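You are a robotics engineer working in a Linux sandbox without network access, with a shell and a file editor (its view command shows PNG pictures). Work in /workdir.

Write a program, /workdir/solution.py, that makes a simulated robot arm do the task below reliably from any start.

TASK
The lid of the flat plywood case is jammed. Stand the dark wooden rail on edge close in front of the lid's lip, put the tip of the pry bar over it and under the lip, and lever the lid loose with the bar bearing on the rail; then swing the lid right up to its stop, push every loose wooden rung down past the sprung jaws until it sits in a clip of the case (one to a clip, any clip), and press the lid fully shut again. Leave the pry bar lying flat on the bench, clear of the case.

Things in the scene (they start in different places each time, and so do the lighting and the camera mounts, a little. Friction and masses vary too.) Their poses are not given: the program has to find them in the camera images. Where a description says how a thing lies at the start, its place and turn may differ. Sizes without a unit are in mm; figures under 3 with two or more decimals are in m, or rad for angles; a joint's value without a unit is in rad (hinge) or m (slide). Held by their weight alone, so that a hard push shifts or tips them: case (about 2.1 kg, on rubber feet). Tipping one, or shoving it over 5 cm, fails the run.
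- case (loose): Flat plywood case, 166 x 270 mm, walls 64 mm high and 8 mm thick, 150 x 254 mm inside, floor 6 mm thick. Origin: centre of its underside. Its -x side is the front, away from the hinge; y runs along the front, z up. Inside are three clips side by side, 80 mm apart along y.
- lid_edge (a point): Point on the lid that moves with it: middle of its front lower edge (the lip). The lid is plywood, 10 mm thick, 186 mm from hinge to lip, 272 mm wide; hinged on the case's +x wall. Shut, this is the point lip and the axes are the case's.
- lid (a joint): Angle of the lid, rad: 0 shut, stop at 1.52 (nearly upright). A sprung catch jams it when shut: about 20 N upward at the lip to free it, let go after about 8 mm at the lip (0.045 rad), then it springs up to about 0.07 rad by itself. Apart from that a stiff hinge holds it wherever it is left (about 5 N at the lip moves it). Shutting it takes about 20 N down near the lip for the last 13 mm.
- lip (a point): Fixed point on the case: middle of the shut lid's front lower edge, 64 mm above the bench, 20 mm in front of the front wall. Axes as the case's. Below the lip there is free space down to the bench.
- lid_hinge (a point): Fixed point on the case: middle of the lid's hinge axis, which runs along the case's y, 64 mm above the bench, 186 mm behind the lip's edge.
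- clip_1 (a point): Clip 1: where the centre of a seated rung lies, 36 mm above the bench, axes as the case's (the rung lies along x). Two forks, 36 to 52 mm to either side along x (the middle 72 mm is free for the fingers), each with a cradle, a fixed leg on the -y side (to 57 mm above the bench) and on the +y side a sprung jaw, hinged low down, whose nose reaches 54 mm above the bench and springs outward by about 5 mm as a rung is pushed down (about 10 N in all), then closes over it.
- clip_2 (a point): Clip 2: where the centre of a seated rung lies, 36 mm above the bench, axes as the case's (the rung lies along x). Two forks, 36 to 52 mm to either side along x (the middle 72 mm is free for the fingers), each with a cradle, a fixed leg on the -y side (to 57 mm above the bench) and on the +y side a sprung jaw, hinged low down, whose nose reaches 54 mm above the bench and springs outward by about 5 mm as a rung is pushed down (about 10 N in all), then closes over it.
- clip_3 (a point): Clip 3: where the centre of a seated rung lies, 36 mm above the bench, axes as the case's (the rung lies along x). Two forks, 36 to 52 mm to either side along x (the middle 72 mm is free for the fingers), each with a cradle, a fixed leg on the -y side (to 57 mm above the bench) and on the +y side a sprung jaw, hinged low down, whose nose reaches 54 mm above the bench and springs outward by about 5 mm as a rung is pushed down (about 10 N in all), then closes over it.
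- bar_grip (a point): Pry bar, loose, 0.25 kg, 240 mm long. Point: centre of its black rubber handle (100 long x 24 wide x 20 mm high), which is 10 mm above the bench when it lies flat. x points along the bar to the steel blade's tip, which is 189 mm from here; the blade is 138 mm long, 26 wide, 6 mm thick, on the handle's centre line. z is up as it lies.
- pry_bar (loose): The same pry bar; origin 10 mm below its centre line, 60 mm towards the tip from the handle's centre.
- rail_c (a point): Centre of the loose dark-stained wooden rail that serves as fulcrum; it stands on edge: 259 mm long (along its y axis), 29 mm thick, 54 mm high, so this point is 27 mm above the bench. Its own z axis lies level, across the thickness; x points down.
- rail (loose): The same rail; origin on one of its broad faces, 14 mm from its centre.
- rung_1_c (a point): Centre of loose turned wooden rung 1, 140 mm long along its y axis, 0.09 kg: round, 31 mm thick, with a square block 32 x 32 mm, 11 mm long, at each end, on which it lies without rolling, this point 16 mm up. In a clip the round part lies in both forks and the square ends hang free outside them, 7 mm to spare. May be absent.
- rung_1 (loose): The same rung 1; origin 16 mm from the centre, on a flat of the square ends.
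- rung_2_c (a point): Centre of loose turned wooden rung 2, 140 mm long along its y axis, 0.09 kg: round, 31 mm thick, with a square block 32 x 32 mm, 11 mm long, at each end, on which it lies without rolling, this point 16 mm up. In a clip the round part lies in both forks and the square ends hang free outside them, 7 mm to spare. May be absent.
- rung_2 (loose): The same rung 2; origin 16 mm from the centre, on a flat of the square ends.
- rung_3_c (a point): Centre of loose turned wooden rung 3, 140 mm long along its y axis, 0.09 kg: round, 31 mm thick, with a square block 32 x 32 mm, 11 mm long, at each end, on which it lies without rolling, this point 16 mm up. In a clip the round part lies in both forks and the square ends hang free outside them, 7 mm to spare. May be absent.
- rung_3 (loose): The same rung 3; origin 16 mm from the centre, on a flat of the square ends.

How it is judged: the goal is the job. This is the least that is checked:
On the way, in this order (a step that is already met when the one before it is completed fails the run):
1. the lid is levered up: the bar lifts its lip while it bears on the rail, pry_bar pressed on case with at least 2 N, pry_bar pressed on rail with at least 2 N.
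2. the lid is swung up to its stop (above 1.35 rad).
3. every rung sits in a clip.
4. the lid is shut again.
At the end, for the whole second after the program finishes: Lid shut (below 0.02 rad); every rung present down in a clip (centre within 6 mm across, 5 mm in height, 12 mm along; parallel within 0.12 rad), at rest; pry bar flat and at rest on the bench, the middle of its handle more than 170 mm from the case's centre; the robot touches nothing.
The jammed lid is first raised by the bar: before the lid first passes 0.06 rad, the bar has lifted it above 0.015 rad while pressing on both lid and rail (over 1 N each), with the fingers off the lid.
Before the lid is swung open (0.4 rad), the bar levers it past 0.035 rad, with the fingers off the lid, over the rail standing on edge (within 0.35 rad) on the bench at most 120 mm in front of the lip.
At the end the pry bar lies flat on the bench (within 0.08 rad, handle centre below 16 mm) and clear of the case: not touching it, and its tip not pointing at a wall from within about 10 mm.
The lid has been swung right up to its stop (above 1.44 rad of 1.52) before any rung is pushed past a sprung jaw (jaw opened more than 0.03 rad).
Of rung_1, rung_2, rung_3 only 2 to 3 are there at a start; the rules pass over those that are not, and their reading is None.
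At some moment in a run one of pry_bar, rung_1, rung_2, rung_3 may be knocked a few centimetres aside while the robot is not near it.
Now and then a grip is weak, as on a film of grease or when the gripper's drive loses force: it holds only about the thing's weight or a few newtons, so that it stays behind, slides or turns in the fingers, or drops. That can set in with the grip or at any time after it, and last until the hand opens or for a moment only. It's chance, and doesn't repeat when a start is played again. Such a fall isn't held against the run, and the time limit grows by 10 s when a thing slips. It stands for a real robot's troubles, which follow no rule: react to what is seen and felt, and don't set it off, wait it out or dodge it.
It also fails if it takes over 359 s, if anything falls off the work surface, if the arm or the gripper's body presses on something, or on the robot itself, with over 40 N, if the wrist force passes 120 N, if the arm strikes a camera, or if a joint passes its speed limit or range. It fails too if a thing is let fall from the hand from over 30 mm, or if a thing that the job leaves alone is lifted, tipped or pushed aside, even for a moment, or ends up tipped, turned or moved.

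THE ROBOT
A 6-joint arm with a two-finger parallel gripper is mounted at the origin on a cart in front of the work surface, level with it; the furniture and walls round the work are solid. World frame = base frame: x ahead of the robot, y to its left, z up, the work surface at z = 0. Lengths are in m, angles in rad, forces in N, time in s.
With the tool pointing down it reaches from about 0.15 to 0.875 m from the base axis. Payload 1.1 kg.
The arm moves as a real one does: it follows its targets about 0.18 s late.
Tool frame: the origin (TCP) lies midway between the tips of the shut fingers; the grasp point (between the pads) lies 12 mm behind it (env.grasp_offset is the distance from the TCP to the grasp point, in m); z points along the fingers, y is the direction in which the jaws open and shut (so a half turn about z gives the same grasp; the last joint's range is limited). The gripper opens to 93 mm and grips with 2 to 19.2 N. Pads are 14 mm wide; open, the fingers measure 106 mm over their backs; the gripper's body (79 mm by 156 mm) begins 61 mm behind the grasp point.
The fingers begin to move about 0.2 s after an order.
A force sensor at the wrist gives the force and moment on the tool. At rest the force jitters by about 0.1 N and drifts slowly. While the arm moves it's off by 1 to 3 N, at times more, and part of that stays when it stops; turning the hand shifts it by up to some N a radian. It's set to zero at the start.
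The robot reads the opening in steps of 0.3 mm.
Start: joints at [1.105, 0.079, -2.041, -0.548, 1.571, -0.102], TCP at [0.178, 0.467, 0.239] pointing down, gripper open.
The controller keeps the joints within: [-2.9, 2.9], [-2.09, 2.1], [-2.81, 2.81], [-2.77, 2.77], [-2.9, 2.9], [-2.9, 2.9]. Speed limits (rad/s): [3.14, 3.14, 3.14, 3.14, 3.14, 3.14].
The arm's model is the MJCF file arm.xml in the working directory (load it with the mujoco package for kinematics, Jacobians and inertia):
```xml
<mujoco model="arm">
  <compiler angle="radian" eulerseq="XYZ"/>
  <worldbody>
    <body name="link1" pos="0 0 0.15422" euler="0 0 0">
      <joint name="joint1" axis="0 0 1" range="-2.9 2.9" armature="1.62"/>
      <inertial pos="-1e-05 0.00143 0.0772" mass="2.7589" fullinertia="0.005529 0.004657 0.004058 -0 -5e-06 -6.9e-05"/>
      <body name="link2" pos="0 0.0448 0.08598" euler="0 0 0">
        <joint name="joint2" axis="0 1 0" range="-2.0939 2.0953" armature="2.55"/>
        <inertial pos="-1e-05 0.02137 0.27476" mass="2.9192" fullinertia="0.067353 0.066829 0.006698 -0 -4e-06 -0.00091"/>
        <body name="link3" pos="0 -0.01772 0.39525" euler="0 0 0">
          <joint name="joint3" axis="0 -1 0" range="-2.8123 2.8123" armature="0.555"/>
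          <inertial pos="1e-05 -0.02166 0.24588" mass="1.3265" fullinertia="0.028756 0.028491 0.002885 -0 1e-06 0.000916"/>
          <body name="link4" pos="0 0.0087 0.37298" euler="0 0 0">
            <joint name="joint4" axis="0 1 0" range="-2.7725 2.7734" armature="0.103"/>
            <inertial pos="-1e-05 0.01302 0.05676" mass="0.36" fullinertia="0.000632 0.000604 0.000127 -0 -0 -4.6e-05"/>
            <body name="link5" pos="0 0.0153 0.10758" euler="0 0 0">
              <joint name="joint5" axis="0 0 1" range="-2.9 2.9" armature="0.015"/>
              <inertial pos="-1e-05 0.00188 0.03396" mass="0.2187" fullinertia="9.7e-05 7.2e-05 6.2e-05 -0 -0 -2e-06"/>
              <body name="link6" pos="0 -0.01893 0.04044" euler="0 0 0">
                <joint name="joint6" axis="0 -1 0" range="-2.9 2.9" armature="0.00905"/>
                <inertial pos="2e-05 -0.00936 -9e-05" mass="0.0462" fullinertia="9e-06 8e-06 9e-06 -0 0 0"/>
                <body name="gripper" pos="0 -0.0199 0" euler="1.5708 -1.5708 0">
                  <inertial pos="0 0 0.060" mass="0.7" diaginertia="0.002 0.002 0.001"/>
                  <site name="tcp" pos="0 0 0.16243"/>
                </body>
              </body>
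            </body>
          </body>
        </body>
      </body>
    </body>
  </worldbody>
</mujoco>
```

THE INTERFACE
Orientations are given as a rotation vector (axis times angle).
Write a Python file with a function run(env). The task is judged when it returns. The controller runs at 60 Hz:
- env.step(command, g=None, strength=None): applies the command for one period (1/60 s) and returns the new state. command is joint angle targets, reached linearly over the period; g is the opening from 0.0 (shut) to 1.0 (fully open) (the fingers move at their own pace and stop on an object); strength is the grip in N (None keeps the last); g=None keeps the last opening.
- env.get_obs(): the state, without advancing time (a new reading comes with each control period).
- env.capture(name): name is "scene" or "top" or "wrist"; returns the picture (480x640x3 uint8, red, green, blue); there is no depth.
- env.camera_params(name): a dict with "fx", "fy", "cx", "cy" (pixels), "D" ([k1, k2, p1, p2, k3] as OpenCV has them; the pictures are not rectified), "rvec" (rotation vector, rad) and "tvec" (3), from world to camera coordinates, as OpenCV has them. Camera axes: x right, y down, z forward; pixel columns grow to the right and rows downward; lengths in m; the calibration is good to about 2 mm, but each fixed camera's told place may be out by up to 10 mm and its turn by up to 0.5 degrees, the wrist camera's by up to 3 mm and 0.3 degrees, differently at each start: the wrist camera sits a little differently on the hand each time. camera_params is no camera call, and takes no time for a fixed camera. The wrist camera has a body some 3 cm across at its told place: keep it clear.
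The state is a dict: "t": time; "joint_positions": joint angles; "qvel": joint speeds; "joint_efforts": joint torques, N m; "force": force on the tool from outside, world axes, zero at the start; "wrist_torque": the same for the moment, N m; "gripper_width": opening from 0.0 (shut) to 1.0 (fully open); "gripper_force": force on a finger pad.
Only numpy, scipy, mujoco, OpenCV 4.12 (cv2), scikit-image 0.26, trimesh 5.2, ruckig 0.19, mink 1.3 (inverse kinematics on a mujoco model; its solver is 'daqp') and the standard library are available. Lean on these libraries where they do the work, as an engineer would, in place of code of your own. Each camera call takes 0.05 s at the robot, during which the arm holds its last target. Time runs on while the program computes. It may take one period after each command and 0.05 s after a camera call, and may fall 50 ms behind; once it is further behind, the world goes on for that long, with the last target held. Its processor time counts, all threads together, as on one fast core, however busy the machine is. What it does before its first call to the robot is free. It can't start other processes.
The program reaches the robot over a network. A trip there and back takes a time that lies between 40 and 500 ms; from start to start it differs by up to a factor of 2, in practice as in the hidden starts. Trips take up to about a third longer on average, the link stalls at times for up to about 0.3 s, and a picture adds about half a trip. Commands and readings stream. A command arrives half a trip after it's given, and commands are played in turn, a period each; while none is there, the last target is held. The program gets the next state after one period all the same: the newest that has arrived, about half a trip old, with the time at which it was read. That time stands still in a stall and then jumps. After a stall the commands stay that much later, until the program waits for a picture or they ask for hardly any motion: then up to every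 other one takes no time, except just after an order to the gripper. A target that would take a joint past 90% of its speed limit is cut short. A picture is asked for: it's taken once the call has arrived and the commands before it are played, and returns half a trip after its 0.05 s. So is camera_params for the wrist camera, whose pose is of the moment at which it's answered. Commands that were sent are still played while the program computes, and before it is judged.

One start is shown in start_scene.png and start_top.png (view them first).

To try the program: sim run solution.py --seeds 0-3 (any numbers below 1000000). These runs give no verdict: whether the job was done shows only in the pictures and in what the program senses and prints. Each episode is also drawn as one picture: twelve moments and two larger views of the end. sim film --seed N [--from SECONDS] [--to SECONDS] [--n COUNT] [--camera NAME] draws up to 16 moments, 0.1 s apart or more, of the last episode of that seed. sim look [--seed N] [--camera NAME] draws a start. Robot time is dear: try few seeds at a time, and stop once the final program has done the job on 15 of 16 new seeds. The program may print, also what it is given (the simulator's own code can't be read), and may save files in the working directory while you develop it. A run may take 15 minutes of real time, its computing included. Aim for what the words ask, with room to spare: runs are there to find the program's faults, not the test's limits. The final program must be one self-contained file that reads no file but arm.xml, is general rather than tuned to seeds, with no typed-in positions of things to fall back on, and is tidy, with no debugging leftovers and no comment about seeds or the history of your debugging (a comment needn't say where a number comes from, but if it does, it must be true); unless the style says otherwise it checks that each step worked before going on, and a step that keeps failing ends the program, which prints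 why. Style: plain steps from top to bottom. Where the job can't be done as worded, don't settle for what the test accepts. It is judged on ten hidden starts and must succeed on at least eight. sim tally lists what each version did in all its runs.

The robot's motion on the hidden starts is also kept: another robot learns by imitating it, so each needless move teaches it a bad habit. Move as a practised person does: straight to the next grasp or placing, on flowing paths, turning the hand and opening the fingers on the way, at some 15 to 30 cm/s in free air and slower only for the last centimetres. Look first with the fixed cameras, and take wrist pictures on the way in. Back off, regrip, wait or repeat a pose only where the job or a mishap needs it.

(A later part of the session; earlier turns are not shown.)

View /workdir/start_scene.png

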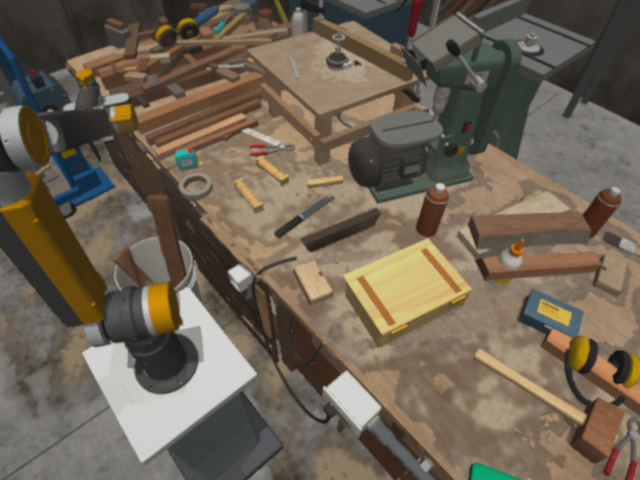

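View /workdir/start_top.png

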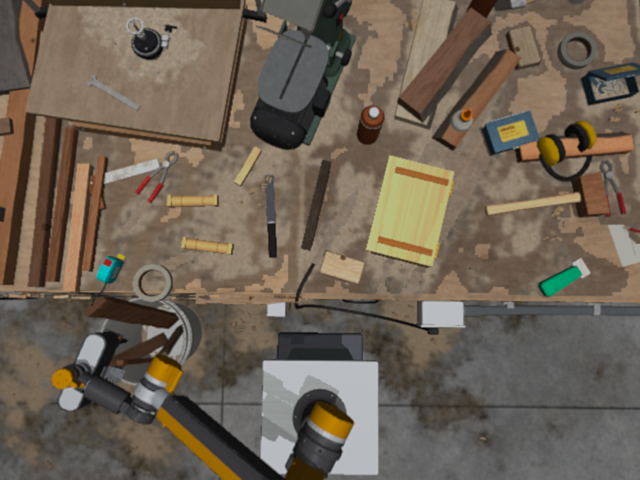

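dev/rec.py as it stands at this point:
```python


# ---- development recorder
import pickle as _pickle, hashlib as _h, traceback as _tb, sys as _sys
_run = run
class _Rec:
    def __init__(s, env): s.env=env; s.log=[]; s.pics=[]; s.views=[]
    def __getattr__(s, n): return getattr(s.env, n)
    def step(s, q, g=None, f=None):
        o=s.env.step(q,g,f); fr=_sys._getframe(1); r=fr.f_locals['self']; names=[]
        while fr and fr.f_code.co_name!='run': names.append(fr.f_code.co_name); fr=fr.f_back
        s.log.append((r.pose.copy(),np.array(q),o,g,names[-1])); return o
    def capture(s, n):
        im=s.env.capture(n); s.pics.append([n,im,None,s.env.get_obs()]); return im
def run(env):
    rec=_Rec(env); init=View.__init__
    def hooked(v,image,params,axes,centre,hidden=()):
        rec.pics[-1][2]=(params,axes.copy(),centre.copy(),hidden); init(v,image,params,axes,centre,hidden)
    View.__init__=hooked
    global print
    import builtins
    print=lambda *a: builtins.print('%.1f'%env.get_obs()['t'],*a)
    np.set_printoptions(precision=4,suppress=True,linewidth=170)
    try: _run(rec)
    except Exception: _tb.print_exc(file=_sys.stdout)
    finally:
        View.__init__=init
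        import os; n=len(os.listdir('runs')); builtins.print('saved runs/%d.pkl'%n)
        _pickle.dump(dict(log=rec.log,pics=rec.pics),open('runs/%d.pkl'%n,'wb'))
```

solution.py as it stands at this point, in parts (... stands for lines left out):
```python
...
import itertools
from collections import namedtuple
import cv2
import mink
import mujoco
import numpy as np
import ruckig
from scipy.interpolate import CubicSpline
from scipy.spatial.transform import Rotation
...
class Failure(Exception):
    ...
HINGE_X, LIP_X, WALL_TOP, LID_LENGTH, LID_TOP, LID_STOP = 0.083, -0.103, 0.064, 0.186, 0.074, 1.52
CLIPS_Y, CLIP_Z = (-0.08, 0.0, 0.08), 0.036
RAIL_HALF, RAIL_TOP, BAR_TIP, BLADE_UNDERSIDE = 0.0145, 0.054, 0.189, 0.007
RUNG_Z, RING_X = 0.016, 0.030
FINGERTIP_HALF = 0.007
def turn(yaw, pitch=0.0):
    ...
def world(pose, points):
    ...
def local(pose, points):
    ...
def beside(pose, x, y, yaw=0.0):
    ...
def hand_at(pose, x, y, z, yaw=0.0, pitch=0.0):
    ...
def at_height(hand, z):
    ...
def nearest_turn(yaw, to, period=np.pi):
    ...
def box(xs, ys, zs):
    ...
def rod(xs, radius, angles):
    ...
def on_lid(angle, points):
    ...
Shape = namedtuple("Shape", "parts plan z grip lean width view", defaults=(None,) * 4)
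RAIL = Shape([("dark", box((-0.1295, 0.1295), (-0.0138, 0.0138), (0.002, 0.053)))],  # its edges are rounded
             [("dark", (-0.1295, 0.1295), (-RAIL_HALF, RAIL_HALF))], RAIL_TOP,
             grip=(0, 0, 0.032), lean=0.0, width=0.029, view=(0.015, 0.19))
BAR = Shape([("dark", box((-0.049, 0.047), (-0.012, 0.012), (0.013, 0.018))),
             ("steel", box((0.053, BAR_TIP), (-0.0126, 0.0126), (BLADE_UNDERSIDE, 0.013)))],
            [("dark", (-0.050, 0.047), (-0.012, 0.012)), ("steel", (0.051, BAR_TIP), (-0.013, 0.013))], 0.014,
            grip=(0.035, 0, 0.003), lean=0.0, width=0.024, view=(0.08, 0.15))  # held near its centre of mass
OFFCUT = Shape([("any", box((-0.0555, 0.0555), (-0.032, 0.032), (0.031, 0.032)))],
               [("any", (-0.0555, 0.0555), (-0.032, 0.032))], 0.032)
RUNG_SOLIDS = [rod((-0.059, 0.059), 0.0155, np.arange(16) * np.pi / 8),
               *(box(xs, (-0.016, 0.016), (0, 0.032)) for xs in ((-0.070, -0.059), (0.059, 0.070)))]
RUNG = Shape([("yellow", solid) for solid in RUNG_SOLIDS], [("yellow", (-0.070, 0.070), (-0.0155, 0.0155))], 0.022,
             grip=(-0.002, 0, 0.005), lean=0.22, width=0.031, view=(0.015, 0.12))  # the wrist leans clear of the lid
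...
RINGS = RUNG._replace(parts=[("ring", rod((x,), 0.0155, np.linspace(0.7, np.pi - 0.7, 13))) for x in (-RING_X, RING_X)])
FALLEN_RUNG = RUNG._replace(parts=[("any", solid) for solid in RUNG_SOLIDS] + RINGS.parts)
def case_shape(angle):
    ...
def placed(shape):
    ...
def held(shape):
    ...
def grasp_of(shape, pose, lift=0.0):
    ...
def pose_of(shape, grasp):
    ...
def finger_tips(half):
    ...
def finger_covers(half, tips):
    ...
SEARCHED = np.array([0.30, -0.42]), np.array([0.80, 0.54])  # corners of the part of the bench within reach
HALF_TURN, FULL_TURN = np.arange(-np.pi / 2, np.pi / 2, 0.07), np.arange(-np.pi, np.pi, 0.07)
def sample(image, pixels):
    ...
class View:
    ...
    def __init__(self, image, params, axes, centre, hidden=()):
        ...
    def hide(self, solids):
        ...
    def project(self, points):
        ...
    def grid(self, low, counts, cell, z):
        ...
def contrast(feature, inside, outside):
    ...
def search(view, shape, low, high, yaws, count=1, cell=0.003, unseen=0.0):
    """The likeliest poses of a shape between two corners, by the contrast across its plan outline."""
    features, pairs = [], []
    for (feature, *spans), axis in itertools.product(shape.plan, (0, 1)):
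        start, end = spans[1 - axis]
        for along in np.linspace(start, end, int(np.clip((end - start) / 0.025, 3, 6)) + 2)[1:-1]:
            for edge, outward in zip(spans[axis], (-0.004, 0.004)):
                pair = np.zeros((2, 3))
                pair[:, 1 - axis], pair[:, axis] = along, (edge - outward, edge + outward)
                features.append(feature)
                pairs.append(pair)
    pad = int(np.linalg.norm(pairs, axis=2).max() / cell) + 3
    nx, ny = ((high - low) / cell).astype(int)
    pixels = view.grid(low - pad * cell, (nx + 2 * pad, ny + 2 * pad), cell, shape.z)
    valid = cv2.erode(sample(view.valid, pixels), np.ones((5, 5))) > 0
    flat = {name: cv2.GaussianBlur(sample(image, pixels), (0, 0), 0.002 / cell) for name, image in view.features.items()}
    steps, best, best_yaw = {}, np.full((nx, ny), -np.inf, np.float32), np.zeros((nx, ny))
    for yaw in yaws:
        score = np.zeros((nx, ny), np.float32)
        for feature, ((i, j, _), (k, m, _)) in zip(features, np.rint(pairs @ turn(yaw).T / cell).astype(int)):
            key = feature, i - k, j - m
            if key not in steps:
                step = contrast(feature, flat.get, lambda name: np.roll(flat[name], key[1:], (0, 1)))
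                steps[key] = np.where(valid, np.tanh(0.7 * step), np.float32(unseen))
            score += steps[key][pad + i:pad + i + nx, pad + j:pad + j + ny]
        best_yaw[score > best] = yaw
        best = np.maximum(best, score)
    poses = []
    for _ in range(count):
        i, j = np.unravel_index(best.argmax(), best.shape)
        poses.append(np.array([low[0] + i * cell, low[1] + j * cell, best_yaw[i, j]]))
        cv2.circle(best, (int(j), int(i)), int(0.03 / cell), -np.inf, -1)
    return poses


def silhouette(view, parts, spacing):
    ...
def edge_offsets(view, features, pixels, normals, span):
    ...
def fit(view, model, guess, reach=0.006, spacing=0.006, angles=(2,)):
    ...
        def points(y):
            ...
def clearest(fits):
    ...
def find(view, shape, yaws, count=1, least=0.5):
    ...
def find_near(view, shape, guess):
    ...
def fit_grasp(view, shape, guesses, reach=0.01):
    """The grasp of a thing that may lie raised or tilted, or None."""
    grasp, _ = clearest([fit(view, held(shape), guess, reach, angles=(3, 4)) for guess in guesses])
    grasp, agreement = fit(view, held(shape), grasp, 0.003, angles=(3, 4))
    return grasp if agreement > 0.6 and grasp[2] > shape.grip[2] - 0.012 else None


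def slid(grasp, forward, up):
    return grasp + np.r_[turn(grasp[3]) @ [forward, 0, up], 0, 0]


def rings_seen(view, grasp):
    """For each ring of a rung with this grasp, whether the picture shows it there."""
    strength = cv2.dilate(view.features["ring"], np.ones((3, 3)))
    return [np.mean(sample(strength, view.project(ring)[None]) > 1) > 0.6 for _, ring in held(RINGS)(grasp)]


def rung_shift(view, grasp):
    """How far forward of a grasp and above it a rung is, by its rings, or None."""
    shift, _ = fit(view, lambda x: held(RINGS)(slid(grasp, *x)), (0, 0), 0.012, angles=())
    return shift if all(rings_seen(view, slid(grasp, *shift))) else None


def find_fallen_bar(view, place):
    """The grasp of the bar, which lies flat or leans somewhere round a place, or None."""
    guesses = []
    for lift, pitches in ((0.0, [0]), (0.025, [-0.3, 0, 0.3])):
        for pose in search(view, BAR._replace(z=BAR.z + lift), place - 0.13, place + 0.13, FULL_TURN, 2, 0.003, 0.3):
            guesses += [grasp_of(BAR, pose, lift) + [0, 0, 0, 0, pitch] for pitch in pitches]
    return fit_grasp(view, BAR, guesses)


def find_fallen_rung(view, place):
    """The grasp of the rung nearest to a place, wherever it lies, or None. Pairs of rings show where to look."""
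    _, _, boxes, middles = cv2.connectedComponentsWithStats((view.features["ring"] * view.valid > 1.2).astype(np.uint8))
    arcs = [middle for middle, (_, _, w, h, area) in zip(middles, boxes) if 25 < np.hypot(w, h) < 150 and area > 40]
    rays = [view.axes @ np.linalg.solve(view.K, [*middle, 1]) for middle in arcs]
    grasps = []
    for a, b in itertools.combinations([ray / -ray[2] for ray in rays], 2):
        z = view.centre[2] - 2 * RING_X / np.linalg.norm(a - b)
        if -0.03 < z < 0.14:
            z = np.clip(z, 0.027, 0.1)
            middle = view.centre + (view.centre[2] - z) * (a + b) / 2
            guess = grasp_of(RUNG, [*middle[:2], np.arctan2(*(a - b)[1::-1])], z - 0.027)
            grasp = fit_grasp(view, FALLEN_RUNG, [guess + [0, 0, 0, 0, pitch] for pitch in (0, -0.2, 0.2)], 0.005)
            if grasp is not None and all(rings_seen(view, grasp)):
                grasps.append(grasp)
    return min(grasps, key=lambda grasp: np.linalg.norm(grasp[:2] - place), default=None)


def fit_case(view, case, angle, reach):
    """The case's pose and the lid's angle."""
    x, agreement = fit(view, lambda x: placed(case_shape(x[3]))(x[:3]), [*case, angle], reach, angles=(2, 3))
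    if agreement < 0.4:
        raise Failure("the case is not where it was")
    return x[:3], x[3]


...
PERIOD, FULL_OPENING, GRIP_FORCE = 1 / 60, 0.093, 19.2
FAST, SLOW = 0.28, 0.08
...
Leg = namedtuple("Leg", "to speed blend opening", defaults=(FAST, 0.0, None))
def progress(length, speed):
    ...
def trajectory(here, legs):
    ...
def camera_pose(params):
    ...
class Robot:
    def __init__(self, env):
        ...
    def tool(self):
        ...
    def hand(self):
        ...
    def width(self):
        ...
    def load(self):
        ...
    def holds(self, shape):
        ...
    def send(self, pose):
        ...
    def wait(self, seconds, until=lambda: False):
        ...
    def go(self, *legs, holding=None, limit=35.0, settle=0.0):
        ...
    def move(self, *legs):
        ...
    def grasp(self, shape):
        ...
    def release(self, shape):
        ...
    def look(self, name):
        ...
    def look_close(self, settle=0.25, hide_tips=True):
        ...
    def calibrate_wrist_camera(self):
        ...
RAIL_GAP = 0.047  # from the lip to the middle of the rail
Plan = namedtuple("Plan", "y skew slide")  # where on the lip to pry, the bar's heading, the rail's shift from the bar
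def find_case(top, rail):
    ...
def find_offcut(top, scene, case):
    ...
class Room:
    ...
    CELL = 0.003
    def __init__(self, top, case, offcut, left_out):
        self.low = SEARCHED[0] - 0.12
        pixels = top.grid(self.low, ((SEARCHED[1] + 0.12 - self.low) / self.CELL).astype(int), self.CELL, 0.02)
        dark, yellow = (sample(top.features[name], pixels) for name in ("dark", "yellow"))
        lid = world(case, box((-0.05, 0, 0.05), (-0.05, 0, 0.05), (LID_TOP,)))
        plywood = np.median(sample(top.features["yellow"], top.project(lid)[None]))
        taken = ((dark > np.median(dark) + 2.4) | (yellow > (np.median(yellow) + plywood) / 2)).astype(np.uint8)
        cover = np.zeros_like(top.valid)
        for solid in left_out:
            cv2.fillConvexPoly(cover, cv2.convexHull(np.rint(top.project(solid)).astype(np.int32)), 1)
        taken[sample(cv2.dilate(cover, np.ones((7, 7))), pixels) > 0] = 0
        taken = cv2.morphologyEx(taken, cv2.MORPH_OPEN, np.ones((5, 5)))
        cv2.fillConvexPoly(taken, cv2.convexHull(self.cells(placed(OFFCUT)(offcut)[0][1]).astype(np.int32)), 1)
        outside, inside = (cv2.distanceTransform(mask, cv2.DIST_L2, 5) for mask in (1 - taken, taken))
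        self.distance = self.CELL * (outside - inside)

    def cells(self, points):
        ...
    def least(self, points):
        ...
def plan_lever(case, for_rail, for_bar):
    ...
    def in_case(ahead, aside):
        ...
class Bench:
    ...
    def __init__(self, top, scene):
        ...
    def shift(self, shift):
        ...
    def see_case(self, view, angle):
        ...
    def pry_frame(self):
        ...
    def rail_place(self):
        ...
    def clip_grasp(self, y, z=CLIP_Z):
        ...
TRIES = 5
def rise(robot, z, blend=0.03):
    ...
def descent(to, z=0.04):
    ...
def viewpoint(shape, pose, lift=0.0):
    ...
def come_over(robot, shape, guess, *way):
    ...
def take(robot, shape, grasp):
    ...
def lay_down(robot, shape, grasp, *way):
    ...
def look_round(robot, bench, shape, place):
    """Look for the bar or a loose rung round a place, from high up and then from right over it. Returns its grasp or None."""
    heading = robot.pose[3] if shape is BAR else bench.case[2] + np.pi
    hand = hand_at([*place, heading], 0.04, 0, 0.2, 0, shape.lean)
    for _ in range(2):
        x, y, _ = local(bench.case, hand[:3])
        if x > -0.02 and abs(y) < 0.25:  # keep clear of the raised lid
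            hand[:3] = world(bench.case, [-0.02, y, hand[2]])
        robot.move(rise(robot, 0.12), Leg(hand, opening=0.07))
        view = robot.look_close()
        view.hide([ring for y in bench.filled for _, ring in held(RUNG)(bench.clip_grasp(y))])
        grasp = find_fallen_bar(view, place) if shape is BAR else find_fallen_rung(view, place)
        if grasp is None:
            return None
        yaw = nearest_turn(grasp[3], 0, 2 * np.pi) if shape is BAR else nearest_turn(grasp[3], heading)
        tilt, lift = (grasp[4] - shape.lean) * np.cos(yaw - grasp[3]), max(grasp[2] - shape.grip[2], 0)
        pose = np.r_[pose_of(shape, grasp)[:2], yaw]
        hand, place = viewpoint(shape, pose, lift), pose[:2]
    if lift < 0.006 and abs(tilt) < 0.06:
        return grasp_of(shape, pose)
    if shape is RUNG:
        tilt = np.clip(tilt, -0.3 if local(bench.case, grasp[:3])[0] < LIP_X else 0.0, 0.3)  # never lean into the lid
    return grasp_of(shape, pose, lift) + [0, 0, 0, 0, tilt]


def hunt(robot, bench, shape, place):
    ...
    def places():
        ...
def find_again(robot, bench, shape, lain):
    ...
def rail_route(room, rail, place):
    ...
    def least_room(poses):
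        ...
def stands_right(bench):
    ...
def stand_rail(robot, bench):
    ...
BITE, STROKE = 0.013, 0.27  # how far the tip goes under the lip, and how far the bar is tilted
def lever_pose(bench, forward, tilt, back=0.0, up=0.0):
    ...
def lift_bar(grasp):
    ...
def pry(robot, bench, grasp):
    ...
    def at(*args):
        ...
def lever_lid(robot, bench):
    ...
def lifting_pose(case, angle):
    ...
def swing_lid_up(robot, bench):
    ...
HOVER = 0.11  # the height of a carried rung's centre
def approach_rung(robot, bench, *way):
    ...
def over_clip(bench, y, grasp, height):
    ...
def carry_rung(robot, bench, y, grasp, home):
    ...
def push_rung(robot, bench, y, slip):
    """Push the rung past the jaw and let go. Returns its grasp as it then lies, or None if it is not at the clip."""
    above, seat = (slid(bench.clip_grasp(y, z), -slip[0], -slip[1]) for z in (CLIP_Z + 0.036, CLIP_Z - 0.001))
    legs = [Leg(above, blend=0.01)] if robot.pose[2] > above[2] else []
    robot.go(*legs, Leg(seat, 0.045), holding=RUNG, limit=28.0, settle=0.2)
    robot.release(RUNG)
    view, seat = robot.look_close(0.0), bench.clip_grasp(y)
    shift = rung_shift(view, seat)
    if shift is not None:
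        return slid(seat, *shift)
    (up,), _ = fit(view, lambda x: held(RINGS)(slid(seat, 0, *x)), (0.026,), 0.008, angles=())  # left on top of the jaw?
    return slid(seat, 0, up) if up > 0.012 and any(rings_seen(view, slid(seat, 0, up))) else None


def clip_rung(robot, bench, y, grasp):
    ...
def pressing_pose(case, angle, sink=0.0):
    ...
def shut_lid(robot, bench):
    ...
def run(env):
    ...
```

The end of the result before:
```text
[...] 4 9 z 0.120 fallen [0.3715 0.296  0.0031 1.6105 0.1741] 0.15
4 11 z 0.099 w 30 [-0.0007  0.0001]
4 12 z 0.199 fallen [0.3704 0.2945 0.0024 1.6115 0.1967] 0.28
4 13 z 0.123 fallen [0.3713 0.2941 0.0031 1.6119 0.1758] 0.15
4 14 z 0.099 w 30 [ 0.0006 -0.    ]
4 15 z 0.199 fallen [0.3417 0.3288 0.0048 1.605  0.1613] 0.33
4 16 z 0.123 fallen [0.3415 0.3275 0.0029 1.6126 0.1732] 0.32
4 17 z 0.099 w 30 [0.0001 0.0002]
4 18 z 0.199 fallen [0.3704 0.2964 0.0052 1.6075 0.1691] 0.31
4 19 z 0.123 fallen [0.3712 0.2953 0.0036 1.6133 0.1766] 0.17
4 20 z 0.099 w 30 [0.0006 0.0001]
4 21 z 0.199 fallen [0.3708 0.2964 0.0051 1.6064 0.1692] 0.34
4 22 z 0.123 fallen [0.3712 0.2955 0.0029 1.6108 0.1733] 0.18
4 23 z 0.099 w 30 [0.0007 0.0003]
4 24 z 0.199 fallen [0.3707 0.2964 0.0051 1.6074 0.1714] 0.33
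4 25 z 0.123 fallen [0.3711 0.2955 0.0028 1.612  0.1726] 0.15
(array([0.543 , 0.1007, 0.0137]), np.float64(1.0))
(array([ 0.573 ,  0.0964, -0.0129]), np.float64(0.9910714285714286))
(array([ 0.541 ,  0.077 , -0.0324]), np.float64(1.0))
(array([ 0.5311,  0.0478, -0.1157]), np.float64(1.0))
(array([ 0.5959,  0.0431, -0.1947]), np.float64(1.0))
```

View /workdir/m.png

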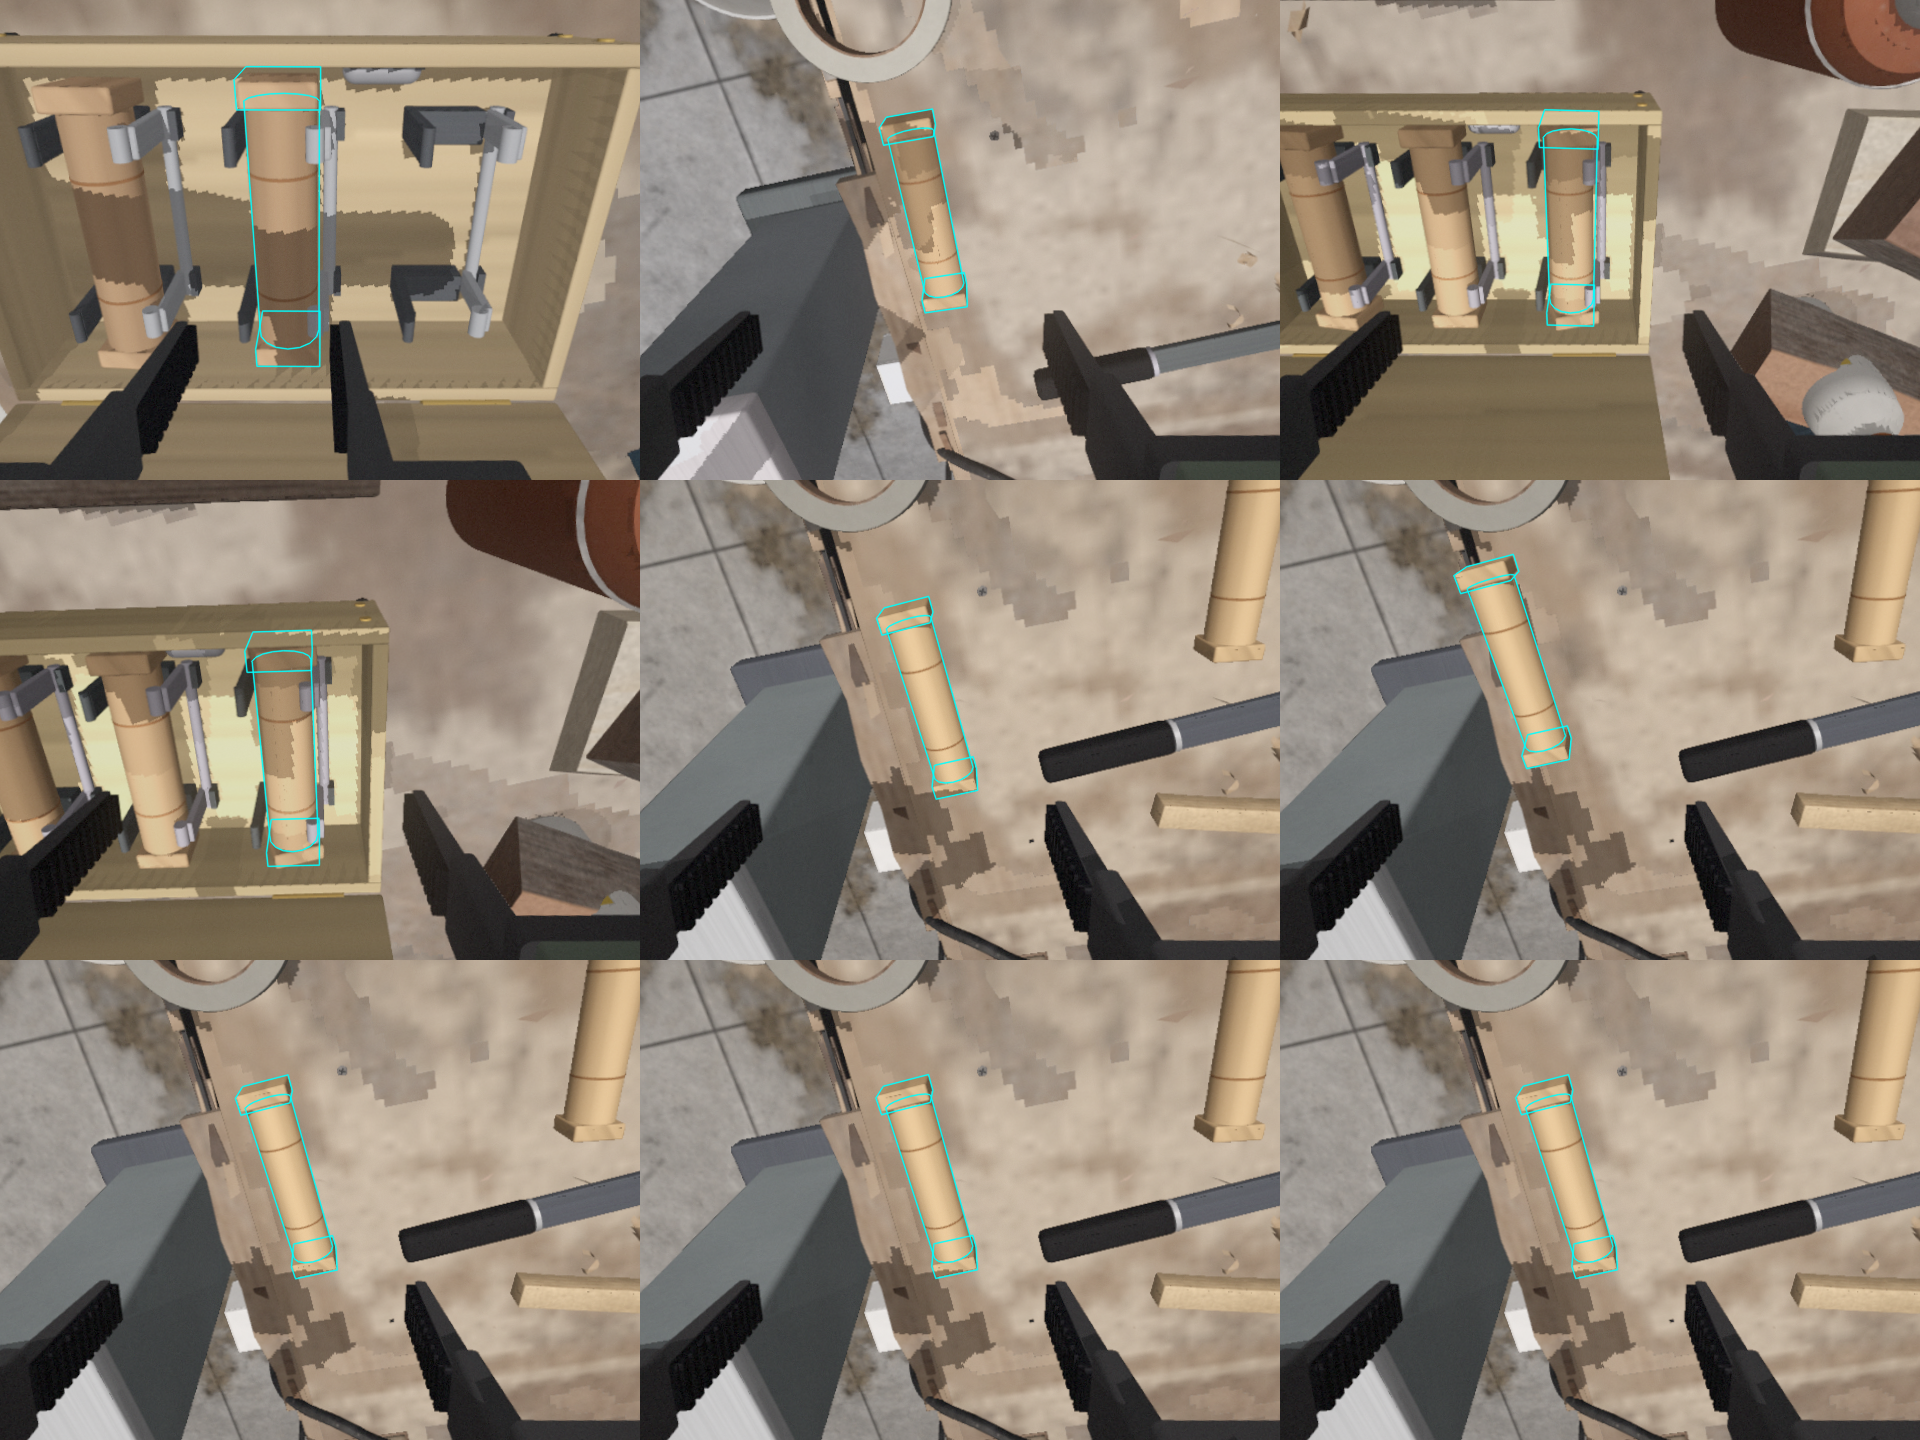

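```bash
cd /workdir; cat > dev/t14.py <<'E'
exec(open('dev/t13.py').read().split("ims=[]")[0])
d=load(3); v=view(d,12); h=hand(d,12); R=solution.RINGS
sh,a=fit(v, lambda x: held(R)(slid(h, *x)), (0, 0), 0.012, angles=()); print(sh,a,rings_seen(v,slid(h,*sh)))
im=v.image[...,::-1].copy()
for _,r in held(R)(slid(h,*sh)):
    for q in v.project(r): cv2.circle(im,(int(q[0]),int(q[1])),1,(255,255,0))
tile([im,np.clip(v.features['ring']*100,0,255).astype(np.uint8)],2)
E
python dev/t14.py
```

View /workdir/m.png

```text
[0.001 0.002] 1.0 [np.False_, np.True_]
```

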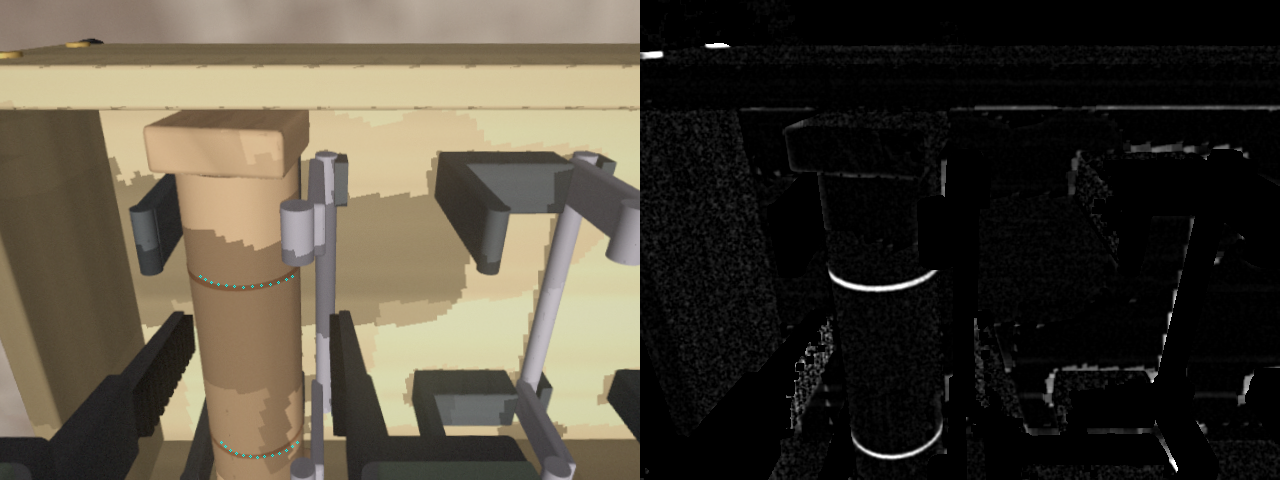

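```bash
cd /workdir; python - <<'E'
s=open('/workdir/solution.py').read()
def rep(a,b,n=1):
    global s
    assert s.count(a)>=1,a
    s=s.replace(a,b)
def between(a,b,new):
    global s
    i=s.index(a); j=s.index(b,i); s=s[:i]+new+s[j:]
rep('''def slid(grasp, forward, up):
    return grasp + np.r_[turn(grasp[3]) @ [forward, 0, up], 0, 0]''','''def slid(grasp, forward, up, across=0.0):
    return grasp + np.r_[turn(grasp[3]) @ [forward, across, up], 0, 0]''')
rep('np.ones((3, 3)))\n    return [np.mean','np.ones((5, 5)))\n    return [np.mean')
rep('"""How far forward of a grasp and above it a rung is, by its rings, or None."""','"""How far a rung is forward of a grasp, above it and beside it, by its rings, or None."""')
rep('held(RINGS)(slid(grasp, *x)), (0, 0), 0.012','held(RINGS)(slid(grasp, *x)), (0, 0, 0), 0.012')
between('    grasps = []\n    for a, b in itertools.comb','def fit_case','''    guesses = []
    for a, b in itertools.combinations([ray / -ray[2] for ray in rays], 2):
        z = view.centre[2] - 2 * RING_X / np.linalg.norm(a - b)
        if -0.03 < z < 0.14:
            z = np.clip(z, 0.027, 0.1)  # the middle of a ring's arc is 27 mm up on a rung that lies on the bench
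            middle = view.centre + (view.centre[2] - z) * (a + b) / 2
            guesses.append(grasp_of(RUNG, [*middle[:2], np.arctan2(*(a - b)[1::-1])], z - 0.027))
    for guess in sorted(guesses, key=lambda guess: np.linalg.norm(guess[:2] - place)):
        grasp = fit_grasp(view, FALLEN_RUNG, [guess + [0, 0, 0, 0, pitch] for pitch in (0, -0.2, 0.2)], 0.005)
        if grasp is not None and all(rings_seen(view, grasp)):
            return grasp
    return None


''')
rep('''        view.hide([ring for y in bench.filled for _, ring in held(RUNG)(bench.clip_grasp(y))])
''','''        view.hide([solid for y in bench.filled for _, solid in held(RUNG)(bench.clip_grasp(y))])
''')
rep('''    (up,), _ = fit(view, lambda x: held(RINGS)(slid(seat, 0, *x)), (0.026,), 0.008, angles=())  # left on top of the jaw?
    return slid(seat, 0, up) if up > 0.012 and any(rings_seen(view, slid(seat, 0, up))) else None''','''    shift, _ = fit(view, lambda x: held(RINGS)(slid(seat, 0, *x)), (0.026, 0), 0.008, angles=())  # left on top of the jaw?
    return slid(seat, 0, *shift) if shift[0] > 0.012 and any(rings_seen(view, slid(seat, 0, *shift))) else None''')
open('/workdir/solution.py','w').write(s)
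s=open('/workdir/dev/rec.py').read()
rep('''        o=s.env.step(q,g,f); fr=_sys._getframe(1); r=fr.f_locals['self']; names=[]
        while fr and fr.f_code.co_name!='run': names.append(fr.f_code.co_name); fr=fr.f_back
''','''        fr=_sys._getframe(1); r=fr.f_locals['self']; names=[]
        while fr and fr.f_code.co_name!='run':
            n=fr.f_code.co_name; names.append(n); c=s.calls.setdefault(n,[None,0,0])
            if c[0] is not fr: c[:]=[fr,c[1]+1,0]
            c[2]+=1; fr=fr.f_back
        for n,k,delay,kind in FAULTS:
            if n in names and s.calls[n][1]==k and s.calls[n][2]==int(delay*60)+1: s.fault=[kind,0]; print('INJECT',n,kind)
        if s.fault:
            s.fault[1]+=1
            if g>0: s.fault=None
            elif s.fault[0]=='weak': f=2.0
            elif s.fault[1]<20: g=(r.width+.004)/.093 if s.fault[1]==1 else s.g
            else: s.fault=None
        s.g=g; o=s.env.step(q,g,f)
''')
rep("s.views=[]","s.calls={}; s.fault=None")
rep("import os; n=len(os.listdir('runs'))","import time; n=int(time.time()*10)%100000")
open('/workdir/dev/rec.py','w').write(s)
E
cat > dev/go.sh <<'E'
cd /workdir; cat solution.py dev/rec.py > dev/recorded_$$.py; echo "FAULTS=[$2]" >> dev/recorded_$$.py; sim run dev/recorded_$$.py --seeds $1; rm dev/recorded_$$.py
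E
(sh dev/go.sh 2 "('push_rung',1,0.3,'weak'),('carry_rung',2,1.6,'drop')" > o1.txt &  sh dev/go.sh 3 "('pry',1,4.0,'drop'),('push_rung',1,0.0,'drop')" > o2.txt & sh dev/go.sh 10 > o3.txt; wait); cat o1.txt o2.txt o3.txt
```

```text
seed 2: ran (73.67 s, 0.53 s of it while the program computed)
  peaks (forces smoothed over 0.04 s; joint_speed as a share of its limit): {'wrist_N': 22.26, 'joint_speed': 0.43}
  printed:
    1.5 Plan(y=np.float64(0.0), skew=np.float64(0.0), slide=np.float64(0.0)) [ 0.5556 -0.2791 -1.7783] 2
    9.0 case [ 0.0006  0.0027 -0.0018] 1.0
    16.1 bar slip [-0.0022 -0.0021 -0.0325]
    22.4 bar laid 0.9090909090909091
    22.7 lid 0.09276957528437421
    31.4 lid 1.521513098109591
    36.5 rung slip [-0.001  -0.0002  0.0002]
    36.5 case [0.0016 0.0001 0.0013] 0.9848484848484849
    36.8 INJECT push_rung weak
    38.9 seat [-0.0034  0.0007  0.0258  0.      0.    ]
    41.8 seat [-0.0039 -0.0021 -0.0001  0.      0.    ]
    48.9 INJECT carry_rung drop
    49.9 seat None
    59.7 found [0.5847 0.0292 0.005  1.5352 0.22  ] [ 0.0388  0.3115 -0.02    0.1738  0.    ]
    63.8 rung slip [ 0.0007 -0.0003  0.0002]
    63.8 case [-0.0008  0.0013 -0.0013] 1.0
    66.2 seat [ 0.0006 -0.0006  0.0006  0.      0.    ]
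    70.7 pressed 0.07373530739951759 [-7.001   1.4125 10.1904]
    72.2 lid -0.003496024862073522
    72.2 Done: 2 rungs are clipped in and the lid is shut.
    saved runs/16753.pkl
seed 2 drawn, picture: /workdir/pics/film_12_2.png
1 run
seed 3: ran (56.0 s, 0.56 s of it while the program computed)
  peaks (forces smoothed over 0.04 s; joint_speed as a share of its limit): {'wrist_N': 23.51, 'joint_speed': 0.63}
  printed:
    1.2 Plan(y=np.float64(0.0), skew=np.float64(0.0), slide=np.float64(0.0)) [ 0.5744 -0.2774 -1.527 ] 2
    8.4 case [-0.0001  0.0013 -0.0062] 1.0
    14.8 bar slip [-0.0019 -0.0023 -0.0296]
    16.8 INJECT pry drop
    20.6 bar laid 0.9090909090909091
    20.9 lid 0.09536821017025773
    29.3 lid 1.5013535490736163
    34.5 rung slip [-0.0003 -0.0006  0.0001]
    34.5 case [-0.0003  0.0017 -0.0045] 0.9953646602915294
    34.5 INJECT push_rung drop
    36.2 seat [-0.0029 -0.0021  0.0002  0.      0.    ]
    46.4 rung slip [ 0.0007 -0.0002  0.    ]
    46.4 case [-0.0013  0.0004  0.0012] 1.0
    48.6 seat [ 0.0007 -0.0009  0.0003  0.      0.    ]
    53.2 pressed 0.07374514836993556 [-7.109   1.057   9.7647]
    54.5 lid -0.0068216242413234145
    54.5 Done: 2 rungs are clipped in and the lid is shut.
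    saved runs/16273.pkl
seed 3 drawn, picture: /workdir/pics/film_10_3.png
1 run
seed 10: ran (10.28 s, 0.41 s of it while the program computed)
  peaks (forces smoothed over 0.04 s; joint_speed as a share of its limit): {'wrist_N': 2.95, 'joint_speed': 0.28}
  printed:
    1.1 Plan(y=np.float64(0.06), skew=np.float64(0.5), slide=np.float64(0.105)) [ 0.5587 -0.2544 -1.7466] 3
    8.9 case [0. 0. 0.] 0.0
    8.9 Stopped: the case is not where it was.
    saved runs/15187.pkl
seed 10 drawn, picture: /workdir/pics/film_11_10.png
1 run
```

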